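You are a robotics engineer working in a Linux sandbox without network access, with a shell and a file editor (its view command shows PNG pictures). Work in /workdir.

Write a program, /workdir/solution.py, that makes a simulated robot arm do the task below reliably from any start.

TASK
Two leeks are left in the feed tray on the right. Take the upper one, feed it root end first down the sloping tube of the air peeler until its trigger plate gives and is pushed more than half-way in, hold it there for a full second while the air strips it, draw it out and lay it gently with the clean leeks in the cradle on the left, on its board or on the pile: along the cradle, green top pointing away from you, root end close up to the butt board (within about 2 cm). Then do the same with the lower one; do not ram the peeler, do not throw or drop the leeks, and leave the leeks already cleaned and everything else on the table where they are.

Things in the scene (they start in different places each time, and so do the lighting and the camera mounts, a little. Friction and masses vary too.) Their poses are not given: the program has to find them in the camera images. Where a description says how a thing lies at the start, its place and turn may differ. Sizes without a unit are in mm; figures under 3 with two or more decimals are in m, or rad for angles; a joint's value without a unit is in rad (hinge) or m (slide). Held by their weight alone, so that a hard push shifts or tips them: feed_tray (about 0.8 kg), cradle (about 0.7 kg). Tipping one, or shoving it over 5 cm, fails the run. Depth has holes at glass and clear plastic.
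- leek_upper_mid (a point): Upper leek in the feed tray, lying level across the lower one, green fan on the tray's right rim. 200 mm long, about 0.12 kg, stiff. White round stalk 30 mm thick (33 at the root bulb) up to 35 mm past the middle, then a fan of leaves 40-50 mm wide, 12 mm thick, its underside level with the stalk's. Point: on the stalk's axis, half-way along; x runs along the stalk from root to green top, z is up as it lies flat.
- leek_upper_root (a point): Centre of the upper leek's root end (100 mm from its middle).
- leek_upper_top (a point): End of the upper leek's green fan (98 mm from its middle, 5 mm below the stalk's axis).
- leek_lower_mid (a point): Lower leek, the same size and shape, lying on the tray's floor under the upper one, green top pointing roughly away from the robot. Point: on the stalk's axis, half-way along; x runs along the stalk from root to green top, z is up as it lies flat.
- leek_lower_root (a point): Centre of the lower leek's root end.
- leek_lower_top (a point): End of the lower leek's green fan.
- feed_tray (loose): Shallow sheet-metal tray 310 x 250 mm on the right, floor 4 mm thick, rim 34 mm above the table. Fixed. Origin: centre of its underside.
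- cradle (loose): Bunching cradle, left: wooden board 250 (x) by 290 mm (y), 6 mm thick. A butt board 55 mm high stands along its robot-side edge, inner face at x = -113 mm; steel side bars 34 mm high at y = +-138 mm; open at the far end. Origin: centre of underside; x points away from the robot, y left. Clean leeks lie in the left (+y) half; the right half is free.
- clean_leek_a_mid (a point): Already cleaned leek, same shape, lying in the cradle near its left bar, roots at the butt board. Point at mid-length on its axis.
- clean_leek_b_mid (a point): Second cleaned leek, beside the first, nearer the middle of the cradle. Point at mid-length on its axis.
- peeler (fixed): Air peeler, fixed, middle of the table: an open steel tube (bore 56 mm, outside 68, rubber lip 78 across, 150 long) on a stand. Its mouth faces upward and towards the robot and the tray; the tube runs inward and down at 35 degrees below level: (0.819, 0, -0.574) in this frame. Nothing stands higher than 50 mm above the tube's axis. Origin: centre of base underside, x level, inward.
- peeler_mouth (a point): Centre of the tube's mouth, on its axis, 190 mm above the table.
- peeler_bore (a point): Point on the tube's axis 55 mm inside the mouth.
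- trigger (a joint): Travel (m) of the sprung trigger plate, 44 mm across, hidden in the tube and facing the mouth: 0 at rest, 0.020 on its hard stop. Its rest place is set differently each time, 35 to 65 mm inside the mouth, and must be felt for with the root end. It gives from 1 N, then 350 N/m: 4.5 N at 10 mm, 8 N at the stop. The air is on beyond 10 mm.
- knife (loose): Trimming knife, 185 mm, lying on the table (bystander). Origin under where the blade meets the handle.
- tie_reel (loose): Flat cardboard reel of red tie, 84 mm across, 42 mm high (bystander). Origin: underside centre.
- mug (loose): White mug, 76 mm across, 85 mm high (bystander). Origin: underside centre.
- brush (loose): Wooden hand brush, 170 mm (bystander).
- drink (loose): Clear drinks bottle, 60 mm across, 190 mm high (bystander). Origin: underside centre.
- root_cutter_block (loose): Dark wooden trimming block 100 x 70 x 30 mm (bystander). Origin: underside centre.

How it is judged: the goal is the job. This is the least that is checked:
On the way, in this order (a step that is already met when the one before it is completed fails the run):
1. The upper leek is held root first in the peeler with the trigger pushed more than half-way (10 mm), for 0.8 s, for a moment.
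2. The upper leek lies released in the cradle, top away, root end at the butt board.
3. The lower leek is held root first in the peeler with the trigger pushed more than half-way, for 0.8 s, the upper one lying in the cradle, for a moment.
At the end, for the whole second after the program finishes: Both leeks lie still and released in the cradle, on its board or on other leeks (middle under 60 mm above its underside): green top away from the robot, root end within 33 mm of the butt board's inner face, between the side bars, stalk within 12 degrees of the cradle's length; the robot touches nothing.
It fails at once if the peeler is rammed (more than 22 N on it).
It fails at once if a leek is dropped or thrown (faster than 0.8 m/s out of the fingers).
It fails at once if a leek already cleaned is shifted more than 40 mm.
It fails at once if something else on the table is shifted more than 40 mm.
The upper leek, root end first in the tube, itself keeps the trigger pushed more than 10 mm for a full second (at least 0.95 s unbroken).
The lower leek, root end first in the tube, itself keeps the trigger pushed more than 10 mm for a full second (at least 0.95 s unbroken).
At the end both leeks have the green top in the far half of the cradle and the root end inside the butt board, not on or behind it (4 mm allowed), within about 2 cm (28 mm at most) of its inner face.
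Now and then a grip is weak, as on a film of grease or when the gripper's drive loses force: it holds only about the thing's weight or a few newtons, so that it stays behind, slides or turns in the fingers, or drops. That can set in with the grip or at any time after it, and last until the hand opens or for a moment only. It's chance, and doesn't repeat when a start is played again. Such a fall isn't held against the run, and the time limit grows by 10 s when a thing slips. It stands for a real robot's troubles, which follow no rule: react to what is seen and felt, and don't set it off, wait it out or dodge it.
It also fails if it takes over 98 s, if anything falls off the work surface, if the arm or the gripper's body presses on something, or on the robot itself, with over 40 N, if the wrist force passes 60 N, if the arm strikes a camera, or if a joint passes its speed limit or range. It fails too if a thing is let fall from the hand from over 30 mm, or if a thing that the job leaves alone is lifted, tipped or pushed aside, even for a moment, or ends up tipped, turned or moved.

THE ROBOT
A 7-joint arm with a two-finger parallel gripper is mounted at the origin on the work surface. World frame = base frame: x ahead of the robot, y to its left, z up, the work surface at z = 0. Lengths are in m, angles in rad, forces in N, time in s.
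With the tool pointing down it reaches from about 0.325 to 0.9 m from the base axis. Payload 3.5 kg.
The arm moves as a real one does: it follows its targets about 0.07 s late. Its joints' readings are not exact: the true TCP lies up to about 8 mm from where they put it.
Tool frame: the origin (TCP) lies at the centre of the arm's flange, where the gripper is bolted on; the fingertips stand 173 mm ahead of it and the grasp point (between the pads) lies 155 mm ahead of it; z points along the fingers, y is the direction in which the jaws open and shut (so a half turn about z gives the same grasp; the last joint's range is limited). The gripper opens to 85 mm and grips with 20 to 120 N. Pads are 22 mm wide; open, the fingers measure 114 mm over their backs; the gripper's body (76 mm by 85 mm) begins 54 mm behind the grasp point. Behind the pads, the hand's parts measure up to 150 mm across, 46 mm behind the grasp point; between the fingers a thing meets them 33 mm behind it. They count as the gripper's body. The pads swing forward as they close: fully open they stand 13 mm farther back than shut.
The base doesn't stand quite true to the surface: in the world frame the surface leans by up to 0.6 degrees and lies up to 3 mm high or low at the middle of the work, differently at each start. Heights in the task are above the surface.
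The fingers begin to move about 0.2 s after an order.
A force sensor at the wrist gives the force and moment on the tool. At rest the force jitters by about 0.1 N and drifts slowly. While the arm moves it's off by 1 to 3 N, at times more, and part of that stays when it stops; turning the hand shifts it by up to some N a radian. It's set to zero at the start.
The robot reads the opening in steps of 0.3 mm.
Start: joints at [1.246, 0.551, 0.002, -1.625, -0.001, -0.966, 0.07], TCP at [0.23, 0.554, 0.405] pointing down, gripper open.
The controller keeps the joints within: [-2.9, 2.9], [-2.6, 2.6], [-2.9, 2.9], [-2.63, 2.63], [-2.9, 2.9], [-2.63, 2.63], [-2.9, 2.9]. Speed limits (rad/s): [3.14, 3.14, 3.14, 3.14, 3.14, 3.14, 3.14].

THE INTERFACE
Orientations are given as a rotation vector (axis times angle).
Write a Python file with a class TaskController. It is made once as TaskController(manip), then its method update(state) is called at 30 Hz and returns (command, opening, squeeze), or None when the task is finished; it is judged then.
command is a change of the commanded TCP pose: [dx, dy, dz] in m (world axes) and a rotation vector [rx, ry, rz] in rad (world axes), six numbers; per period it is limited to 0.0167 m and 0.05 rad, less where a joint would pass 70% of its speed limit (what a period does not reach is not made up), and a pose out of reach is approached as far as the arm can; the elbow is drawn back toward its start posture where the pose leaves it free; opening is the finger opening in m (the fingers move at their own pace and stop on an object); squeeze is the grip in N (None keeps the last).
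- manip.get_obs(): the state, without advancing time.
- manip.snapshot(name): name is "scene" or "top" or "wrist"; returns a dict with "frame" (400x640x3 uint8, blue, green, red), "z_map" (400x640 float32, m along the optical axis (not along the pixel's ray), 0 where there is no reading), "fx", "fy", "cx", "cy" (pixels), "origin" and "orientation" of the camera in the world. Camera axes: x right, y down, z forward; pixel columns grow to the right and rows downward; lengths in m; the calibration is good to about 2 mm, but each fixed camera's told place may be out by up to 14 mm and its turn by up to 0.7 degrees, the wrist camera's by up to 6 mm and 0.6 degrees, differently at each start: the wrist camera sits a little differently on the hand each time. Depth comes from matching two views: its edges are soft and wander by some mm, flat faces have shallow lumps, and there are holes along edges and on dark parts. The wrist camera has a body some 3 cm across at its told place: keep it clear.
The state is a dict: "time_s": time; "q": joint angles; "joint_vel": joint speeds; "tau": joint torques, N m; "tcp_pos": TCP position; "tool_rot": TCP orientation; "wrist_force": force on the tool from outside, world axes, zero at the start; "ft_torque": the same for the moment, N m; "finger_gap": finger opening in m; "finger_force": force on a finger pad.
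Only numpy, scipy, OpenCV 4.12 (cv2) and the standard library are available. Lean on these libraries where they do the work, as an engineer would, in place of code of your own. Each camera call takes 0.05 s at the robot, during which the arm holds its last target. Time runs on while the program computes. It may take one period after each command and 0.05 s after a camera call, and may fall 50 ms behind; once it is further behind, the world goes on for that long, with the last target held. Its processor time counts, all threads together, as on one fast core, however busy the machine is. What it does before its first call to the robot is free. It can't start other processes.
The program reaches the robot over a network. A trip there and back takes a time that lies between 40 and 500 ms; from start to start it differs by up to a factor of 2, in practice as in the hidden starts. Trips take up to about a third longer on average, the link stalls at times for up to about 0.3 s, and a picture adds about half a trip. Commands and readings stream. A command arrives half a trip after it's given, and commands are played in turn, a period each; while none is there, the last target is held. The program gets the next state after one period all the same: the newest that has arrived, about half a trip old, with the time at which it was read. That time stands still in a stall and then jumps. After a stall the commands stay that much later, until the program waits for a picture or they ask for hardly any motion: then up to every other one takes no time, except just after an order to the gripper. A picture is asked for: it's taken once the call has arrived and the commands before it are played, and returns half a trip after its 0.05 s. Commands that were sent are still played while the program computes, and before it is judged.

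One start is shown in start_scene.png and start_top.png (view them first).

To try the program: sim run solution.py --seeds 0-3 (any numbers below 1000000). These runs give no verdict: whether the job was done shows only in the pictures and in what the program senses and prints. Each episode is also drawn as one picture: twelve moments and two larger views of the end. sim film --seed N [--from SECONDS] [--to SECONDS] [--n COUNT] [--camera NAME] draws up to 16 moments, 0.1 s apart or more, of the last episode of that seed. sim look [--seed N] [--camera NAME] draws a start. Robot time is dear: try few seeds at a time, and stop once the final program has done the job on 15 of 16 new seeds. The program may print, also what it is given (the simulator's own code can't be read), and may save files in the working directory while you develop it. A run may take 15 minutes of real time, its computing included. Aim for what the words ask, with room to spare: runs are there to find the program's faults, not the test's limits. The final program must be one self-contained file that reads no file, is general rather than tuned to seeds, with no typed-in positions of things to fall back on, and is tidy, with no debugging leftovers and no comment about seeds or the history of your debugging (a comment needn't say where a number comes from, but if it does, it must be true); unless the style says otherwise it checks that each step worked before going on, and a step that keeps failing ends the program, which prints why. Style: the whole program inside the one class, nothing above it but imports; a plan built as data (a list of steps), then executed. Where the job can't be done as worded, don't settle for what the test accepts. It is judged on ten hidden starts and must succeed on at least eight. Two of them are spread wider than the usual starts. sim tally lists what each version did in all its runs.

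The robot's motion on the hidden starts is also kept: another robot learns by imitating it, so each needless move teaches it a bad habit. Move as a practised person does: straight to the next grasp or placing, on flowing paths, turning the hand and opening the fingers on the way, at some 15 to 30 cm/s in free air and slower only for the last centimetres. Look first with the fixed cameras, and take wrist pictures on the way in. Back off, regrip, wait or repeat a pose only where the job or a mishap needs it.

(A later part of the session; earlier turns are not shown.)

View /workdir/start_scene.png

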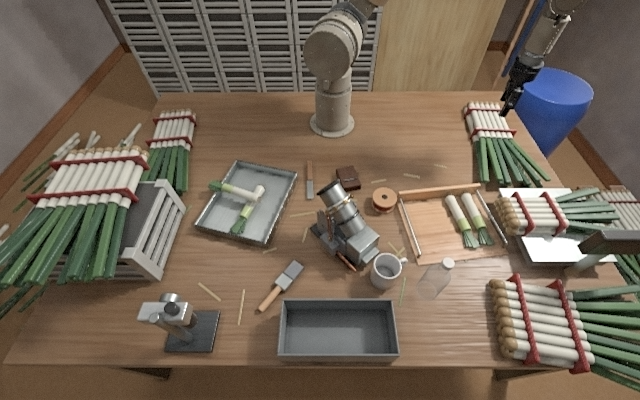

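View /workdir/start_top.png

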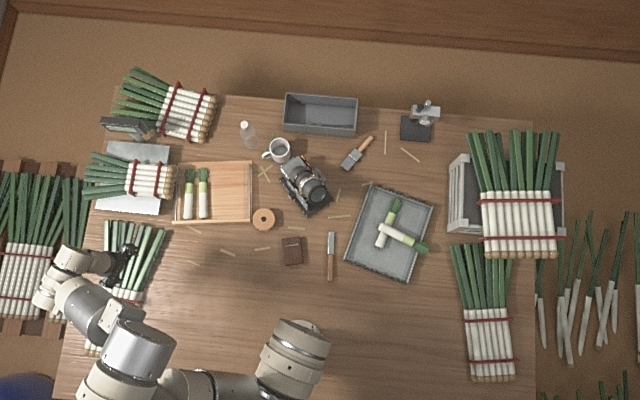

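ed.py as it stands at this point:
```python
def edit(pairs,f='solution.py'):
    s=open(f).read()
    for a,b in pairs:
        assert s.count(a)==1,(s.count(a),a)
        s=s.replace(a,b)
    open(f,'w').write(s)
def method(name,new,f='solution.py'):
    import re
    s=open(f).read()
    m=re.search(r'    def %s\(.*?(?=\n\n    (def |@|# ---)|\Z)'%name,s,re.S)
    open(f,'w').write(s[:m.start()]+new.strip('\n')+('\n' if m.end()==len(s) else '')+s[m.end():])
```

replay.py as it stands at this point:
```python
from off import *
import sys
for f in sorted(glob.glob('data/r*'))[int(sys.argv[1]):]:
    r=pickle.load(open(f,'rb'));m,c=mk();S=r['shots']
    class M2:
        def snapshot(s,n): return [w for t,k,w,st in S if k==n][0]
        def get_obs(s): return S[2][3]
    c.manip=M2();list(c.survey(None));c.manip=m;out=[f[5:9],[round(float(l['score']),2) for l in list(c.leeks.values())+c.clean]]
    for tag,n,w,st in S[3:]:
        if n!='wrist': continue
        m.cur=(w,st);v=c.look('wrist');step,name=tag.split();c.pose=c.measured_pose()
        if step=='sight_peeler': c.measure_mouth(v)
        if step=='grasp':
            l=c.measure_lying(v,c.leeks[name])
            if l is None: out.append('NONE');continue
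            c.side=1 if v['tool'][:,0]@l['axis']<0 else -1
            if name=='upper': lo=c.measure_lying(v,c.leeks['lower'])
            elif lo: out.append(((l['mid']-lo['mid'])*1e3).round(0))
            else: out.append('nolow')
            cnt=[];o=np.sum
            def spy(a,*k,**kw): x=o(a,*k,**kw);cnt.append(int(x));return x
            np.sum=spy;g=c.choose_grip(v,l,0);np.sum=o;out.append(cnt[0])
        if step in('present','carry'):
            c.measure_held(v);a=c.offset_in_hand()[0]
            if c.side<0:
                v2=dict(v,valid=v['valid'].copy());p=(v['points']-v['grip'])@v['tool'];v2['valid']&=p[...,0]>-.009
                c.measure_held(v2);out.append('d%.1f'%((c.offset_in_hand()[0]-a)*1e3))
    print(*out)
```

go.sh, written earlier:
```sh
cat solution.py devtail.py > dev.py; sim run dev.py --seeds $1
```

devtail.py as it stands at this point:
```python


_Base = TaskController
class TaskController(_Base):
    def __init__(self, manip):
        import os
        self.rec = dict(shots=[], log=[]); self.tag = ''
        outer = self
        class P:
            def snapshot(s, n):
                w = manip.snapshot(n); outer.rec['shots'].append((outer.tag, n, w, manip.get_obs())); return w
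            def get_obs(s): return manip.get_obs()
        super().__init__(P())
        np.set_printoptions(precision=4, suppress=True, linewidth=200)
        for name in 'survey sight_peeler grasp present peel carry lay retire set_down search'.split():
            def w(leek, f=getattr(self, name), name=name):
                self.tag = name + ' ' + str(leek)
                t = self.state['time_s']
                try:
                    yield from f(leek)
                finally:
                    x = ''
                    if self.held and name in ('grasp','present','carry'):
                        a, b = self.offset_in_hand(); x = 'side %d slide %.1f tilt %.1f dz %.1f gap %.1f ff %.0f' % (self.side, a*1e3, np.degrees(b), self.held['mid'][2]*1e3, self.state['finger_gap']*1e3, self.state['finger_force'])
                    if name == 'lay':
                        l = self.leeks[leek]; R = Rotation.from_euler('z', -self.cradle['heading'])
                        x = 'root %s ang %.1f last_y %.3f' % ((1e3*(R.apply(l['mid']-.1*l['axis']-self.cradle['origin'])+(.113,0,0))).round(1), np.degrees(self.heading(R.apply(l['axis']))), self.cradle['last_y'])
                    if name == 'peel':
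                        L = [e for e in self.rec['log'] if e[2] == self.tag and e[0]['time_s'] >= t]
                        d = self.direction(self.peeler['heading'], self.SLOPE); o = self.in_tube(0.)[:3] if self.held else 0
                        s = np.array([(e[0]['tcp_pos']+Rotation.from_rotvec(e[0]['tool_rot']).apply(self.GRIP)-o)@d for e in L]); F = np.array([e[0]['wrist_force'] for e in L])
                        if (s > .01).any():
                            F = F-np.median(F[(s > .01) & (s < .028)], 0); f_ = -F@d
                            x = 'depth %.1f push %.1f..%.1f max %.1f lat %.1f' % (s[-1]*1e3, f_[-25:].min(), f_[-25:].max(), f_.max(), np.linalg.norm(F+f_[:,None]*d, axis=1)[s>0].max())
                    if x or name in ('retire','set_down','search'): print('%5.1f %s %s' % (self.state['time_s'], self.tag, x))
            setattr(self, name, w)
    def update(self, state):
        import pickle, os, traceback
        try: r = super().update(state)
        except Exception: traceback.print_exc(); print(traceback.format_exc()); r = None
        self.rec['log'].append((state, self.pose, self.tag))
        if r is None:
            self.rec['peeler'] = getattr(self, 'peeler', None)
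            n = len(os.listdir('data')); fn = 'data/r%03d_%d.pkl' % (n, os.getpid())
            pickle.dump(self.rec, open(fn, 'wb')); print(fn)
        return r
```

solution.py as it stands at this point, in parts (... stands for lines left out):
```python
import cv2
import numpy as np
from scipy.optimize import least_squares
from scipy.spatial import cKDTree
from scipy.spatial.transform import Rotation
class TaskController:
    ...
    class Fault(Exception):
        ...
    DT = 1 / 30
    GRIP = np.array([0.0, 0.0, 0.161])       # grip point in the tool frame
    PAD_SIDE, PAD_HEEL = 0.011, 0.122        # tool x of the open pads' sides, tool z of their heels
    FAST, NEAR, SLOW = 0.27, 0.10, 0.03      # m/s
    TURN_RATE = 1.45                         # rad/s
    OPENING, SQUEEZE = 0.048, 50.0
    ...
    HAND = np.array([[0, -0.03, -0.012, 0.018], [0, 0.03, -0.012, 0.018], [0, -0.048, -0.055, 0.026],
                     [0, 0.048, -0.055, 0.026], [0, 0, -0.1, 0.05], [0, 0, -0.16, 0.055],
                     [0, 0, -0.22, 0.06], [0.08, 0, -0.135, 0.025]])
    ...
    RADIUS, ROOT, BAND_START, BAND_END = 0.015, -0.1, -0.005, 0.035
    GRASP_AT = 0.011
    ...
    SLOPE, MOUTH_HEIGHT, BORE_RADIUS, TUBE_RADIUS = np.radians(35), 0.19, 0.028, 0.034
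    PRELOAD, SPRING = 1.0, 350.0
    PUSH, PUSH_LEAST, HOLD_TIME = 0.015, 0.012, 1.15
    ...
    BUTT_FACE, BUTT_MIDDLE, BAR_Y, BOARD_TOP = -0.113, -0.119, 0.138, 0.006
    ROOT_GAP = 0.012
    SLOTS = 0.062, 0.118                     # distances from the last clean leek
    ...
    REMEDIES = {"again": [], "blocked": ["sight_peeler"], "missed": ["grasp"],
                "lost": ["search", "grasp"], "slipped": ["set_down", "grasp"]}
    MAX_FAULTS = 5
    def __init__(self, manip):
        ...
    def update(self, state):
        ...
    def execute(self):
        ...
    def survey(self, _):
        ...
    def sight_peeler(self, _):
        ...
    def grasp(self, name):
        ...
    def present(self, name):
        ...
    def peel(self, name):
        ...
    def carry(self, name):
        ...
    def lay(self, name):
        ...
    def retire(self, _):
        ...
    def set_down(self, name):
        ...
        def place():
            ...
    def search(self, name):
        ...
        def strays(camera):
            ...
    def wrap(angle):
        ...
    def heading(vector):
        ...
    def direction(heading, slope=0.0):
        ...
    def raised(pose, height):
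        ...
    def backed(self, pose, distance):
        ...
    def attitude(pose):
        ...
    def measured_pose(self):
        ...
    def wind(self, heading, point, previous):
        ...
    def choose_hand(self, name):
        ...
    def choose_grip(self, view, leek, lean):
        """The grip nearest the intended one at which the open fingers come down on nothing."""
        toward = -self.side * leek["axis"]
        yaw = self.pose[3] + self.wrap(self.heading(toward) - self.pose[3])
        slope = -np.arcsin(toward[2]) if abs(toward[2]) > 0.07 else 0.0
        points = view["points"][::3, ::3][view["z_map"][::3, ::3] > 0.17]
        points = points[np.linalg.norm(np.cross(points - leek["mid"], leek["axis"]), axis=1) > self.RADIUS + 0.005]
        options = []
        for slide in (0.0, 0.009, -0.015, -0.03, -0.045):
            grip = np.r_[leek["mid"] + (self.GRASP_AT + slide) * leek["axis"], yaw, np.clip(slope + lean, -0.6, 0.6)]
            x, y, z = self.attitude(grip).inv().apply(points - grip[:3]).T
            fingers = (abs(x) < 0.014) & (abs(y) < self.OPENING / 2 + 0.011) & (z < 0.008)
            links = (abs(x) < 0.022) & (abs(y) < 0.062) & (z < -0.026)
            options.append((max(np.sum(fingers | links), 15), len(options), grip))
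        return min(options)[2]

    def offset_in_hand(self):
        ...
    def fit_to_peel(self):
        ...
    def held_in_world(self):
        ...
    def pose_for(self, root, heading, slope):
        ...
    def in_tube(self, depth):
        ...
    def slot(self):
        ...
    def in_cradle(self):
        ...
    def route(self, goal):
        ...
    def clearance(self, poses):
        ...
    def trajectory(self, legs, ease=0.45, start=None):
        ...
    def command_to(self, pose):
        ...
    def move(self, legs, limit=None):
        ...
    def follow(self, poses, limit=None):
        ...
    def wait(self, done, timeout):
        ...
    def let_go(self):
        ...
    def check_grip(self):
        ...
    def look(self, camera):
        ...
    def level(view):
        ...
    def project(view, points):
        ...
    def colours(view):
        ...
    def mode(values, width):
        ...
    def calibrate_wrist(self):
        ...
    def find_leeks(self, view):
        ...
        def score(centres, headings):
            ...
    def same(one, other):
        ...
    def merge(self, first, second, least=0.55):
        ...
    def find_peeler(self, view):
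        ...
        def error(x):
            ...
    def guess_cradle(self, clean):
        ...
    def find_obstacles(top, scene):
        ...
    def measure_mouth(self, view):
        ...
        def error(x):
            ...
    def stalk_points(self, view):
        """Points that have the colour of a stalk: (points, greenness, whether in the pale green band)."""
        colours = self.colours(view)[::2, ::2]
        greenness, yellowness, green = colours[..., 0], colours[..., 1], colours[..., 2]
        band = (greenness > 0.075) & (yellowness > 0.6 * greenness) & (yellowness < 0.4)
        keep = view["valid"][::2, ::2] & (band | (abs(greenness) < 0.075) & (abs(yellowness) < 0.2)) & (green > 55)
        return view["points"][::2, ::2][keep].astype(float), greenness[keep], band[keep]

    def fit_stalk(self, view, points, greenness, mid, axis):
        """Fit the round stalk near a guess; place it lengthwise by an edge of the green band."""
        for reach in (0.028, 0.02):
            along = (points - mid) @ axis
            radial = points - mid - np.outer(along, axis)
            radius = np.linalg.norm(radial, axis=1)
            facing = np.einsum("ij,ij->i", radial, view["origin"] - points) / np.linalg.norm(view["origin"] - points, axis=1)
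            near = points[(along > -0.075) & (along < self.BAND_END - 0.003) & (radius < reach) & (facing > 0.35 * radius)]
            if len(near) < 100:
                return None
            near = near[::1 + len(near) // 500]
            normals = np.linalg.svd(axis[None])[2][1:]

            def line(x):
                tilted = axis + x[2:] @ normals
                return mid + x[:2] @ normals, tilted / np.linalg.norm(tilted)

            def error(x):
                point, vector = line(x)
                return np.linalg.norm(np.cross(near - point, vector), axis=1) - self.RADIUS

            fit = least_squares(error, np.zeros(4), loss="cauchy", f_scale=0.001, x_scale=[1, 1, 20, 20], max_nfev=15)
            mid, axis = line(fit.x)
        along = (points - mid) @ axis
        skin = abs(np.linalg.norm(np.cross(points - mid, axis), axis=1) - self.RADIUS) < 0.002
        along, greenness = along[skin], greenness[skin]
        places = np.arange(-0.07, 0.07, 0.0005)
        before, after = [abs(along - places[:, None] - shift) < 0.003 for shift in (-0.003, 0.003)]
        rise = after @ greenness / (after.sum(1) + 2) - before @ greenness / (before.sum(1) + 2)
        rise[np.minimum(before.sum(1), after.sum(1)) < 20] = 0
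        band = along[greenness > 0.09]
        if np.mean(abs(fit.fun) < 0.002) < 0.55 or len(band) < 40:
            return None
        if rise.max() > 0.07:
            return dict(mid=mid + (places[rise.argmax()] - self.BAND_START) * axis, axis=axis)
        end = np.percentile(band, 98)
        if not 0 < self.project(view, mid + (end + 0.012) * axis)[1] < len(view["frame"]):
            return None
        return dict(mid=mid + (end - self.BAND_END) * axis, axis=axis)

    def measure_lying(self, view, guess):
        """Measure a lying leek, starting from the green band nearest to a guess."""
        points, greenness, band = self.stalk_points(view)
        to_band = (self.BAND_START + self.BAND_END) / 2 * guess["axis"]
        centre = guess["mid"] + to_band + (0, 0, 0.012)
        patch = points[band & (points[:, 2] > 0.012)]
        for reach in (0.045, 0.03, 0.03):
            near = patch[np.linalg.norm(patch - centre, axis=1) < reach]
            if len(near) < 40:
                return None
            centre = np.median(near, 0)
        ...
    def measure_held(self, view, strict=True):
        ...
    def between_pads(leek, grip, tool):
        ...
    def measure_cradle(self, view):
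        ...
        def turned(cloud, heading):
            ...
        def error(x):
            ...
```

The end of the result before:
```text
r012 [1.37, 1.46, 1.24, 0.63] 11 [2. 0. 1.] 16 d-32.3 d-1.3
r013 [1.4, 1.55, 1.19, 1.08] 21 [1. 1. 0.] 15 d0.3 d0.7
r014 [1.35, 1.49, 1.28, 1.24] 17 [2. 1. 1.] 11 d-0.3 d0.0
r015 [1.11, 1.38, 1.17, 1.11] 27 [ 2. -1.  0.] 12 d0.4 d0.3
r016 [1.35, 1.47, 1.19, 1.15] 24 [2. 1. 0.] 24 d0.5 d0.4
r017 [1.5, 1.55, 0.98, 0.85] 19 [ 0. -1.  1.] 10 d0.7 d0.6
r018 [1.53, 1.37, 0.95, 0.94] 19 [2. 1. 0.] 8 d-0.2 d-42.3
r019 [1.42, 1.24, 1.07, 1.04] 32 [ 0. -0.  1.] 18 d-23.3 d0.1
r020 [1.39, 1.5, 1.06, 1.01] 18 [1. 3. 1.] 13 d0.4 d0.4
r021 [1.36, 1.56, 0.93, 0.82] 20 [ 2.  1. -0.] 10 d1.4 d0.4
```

```bash
cd /workdir; python3 - <<'E'
from ed import *
method('fit_stalk','''
    def fit_stalk(self, view, points, greenness, mid, axis):
        """Fit the round stalk near a guess; place it lengthwise by an edge of the green band."""
        rays = view["origin"] - points
        rays /= np.linalg.norm(rays, axis=1)[:, None]

        def about_axis():
            along = (points - mid) @ axis
            radial = points - mid - np.outer(along, axis)
            radius = np.linalg.norm(radial, axis=1)
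            return along, radius, np.einsum("ij,ij->i", radial, rays) > 0.35 * radius

        def shifted(x):
            normals = np.linalg.svd(axis[None])[2][1:]
            tilted = axis + x[2:] @ normals
            return mid + x[:2] @ normals, tilted / np.linalg.norm(tilted)

        def error(x, cloud):
            point, vector = shifted(x)
            return np.linalg.norm(np.cross(cloud - point, vector), axis=1) - self.RADIUS

        for reach in (0.028, 0.02):
            along, radius, facing = about_axis()
            near = points[(along > -0.075) & (along < self.BAND_END - 0.003) & (radius < reach) & facing]
            if len(near) < 100:
                return None
            fit = least_squares(error, np.zeros(4), args=(near[::1 + len(near) // 500],), loss="cauchy",
                                f_scale=0.001, x_scale=[1, 1, 20, 20], max_nfev=15)
            mid, axis = shifted(fit.x)
        along, radius, facing = about_axis()
        skin = facing & (abs(radius - self.RADIUS) < 0.002)
        along, greenness = along[skin], greenness[skin]
        band = along[greenness > 0.075]
        if np.mean(abs(fit.fun) < 0.002) < 0.55 or len(band) < 40:
            return None
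        places = np.arange(-0.07, 0.07, 0.0005)
        before, after = [abs(along - places[:, None] - shift) < 0.003 for shift in (-0.003, 0.003)]
        rise = after @ greenness / (after.sum(1) + 2) - before @ greenness / (before.sum(1) + 2)
        rise[np.minimum(before.sum(1), after.sum(1)) < 20] = 0
        if rise.max() > 0.06:
            return dict(mid=mid + (places[rise.argmax()] - self.BAND_START) * axis, axis=axis)
        end = np.percentile(band, 99)
        if not 0 < self.project(view, mid + (end + 0.012) * axis)[1] < len(view["frame"]):
            return None
        return dict(mid=mid + (end - self.BAND_END) * axis, axis=axis)
''')
edit([('max(np.sum(fingers | links), 15)','max(np.sum(fingers | links), 60)')])
E
python3 replay.py 0
python3 - <<'E'
s=open('/workdir/devtail.py').read()
s=s.replace('''        self.rec['log'].append((state, self.pose, self.tag))
''','''        self.rec['log'].append((state, self.pose, self.tag))
        if r is not None and self.inj:
            tag, delay, dur, op = self.inj[0]
            if self.t0 is None and self.tag == tag: self.t0 = state['time_s'] + delay
            if self.t0 is not None and state['time_s'] > self.t0:
                if state['time_s'] > self.t0 + dur or self.opening > 0: print('injected', self.inj.pop(0), 'at', self.t0); self.t0 = None
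                else: r = (r[0], op, r[2])
''')
s=s.replace('''        outer = self
''','''        outer = self
        self.inj = eval(open('inj.txt').read()); self.t0 = None
''')
open('/workdir/devtail.py','w').write(s)
E
echo "[('present upper',0.9,0.15,0.036),('carry lower',1.6,0.15,0.036)]" > inj.txt; bash go.sh 20-21
```

```text
r012 [1.37, 1.46, 1.24, 0.63] 11 [2. 0. 1.] 16 d-0.1 d0.1
r013 [1.4, 1.55, 1.19, 1.08] 22 [1. 1. 0.] 15 d0.2 d0.8
r014 [1.35, 1.49, 1.28, 1.24] 17 [2. 1. 1.] 11 d-0.4 d-0.1
r015 [1.11, 1.38, 1.17, 1.11] 27 [ 2. -1.  0.] 12 d-0.2 d0.5
r016 [1.35, 1.47, 1.19, 1.15] 24 [2. 1. 0.] 24 d0.3 d0.2
r017 [1.5, 1.55, 0.98, 0.85] 19 [-0. -1.  1.] 11 d0.5 d0.5
r018 [1.53, 1.37, 0.95, 0.94] 20 [3. 1. 0.] 8 d-0.2 d-0.0
r019 [1.42, 1.24, 1.07, 1.04] 32 [ 0. -0.  1.] 18 d-0.1 d0.4
r020 [1.39, 1.5, 1.06, 1.01] 18 [1. 3. 1.] 13 d0.5 d0.4
r021 [1.36, 1.56, 0.93, 0.82] 20 [ 2.  1. -0.] 10 d1.3 d0.3
seed 20: stopped at 23.28 s: the force at the wrist passed 60 N (23.28 s, 0.25 s of it while the program computed)
  peaks (forces smoothed over 0.04 s; joint_speed as a share of its limit): {'wrist_N': 60.83, 'joint_speed': 0.47}
  printed:
      7.1 grasp upper side 1 slide 1.3 tilt -0.8 dz 0.8 gap 28.3 ff 49
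    injected ('present upper', 0.9, 0.15, 0.036) at 8.0333
      8.9 present upper side 1 slide 1.3 tilt -0.8 dz 0.8 gap 0.0 ff 0
    8.9 s, present upper: the leek is no longer between the fingers
      9.8 search upper 
     12.4 grasp upper side 1 slide 0.5 tilt -0.1 dz 1.7 gap 28.6 ff 55
     14.3 present upper side 1 slide 2.0 tilt -0.9 dz -0.6 gap 28.3 ff 49
     18.3 peel upper depth 69.7 push 6.1..6.3 max 6.3 lat 0.8
     21.5 carry upper side 1 slide 2.0 tilt -0.8 dz -0.5 gap 28.3 ff 49
     23.2 lay upper root [ 318.2 -380.    17.6] ang -115.9 last_y 0.036
seed 21: ran (57.29 s, 0.29 s of it while the program computed)
  peaks (forces smoothed over 0.04 s; joint_speed as a share of its limit): {'wrist_N': 37.81, 'joint_speed': 0.58}
  printed:
      7.1 grasp upper side 1 slide 0.1 tilt -0.3 dz -0.3 gap 28.3 ff 49
    injected ('present upper', 0.9, 0.15, 0.036) at 8.025
      9.0 present upper side 1 slide 0.1 tilt -0.3 dz -0.3 gap 0.0 ff 0
    9.0 s, present upper: the leek is no longer between the fingers
      9.8 search upper 
     12.8 grasp upper side -1 slide 0.2 tilt 0.7 dz 0.1 gap 28.6 ff 37
     15.2 present upper side -1 slide -0.8 tilt 0.8 dz 0.4 gap 28.3 ff 49
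     19.1 peel upper depth 60.5 push 5.9..6.1 max 6.1 lat 0.8
     22.1 carry upper side -1 slide -0.9 tilt 0.7 dz 0.4 gap 28.3 ff 49
     24.6 lay upper root [ 12.4 -16.7  22.7] ang -0.6 last_y 0.044
    28.0 s, grasp lower: the leek is not where it was expected
     29.2 search lower 
     32.2 grasp lower side 1 slide -15.4 tilt -1.9 dz 1.1 gap 29.0 ff 51
    32.2 s, grasp lower: the only grip within reach will not do for the peeler
     36.6 set_down lower 
     39.2 grasp lower side 1 slide 0.5 tilt 1.1 dz -1.3 gap 28.6 ff 38
     41.5 present lower side 1 slide 2.0 tilt 0.9 dz -1.2 gap 28.3 ff 49
     45.4 peel lower depth 61.7 push 6.1..6.4 max 6.4 lat 1.0
    injected ('carry lower', 1.6, 0.15, 0.036) at 46.975
     47.8 carry lower side 1 slide 2.0 tilt 0.9 dz -1.2 gap 0.0 ff 0
    47.8 s, carry lower: the leek is no longer between the fingers
     48.6 search lower 
     51.1 grasp lower side 1 slide 0.3 tilt 0.1 dz 0.3 gap 28.6 ff 36
     52.7 carry lower side 1 slide 0.0 tilt 0.0 dz 0.2 gap 28.3 ff 49
     54.9 lay lower root [ 11.5 -74.   25.3] ang 0.2 last_y 0.044
     55.9 retire None 
    Both leeks are peeled and lie in the cradle.
    data/r022_16025.pkl
seed 20 drawn, picture: /workdir/pics/film_24_20.png
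seed 21 drawn, picture: /workdir/pics/film_24_21.png
2 run
```

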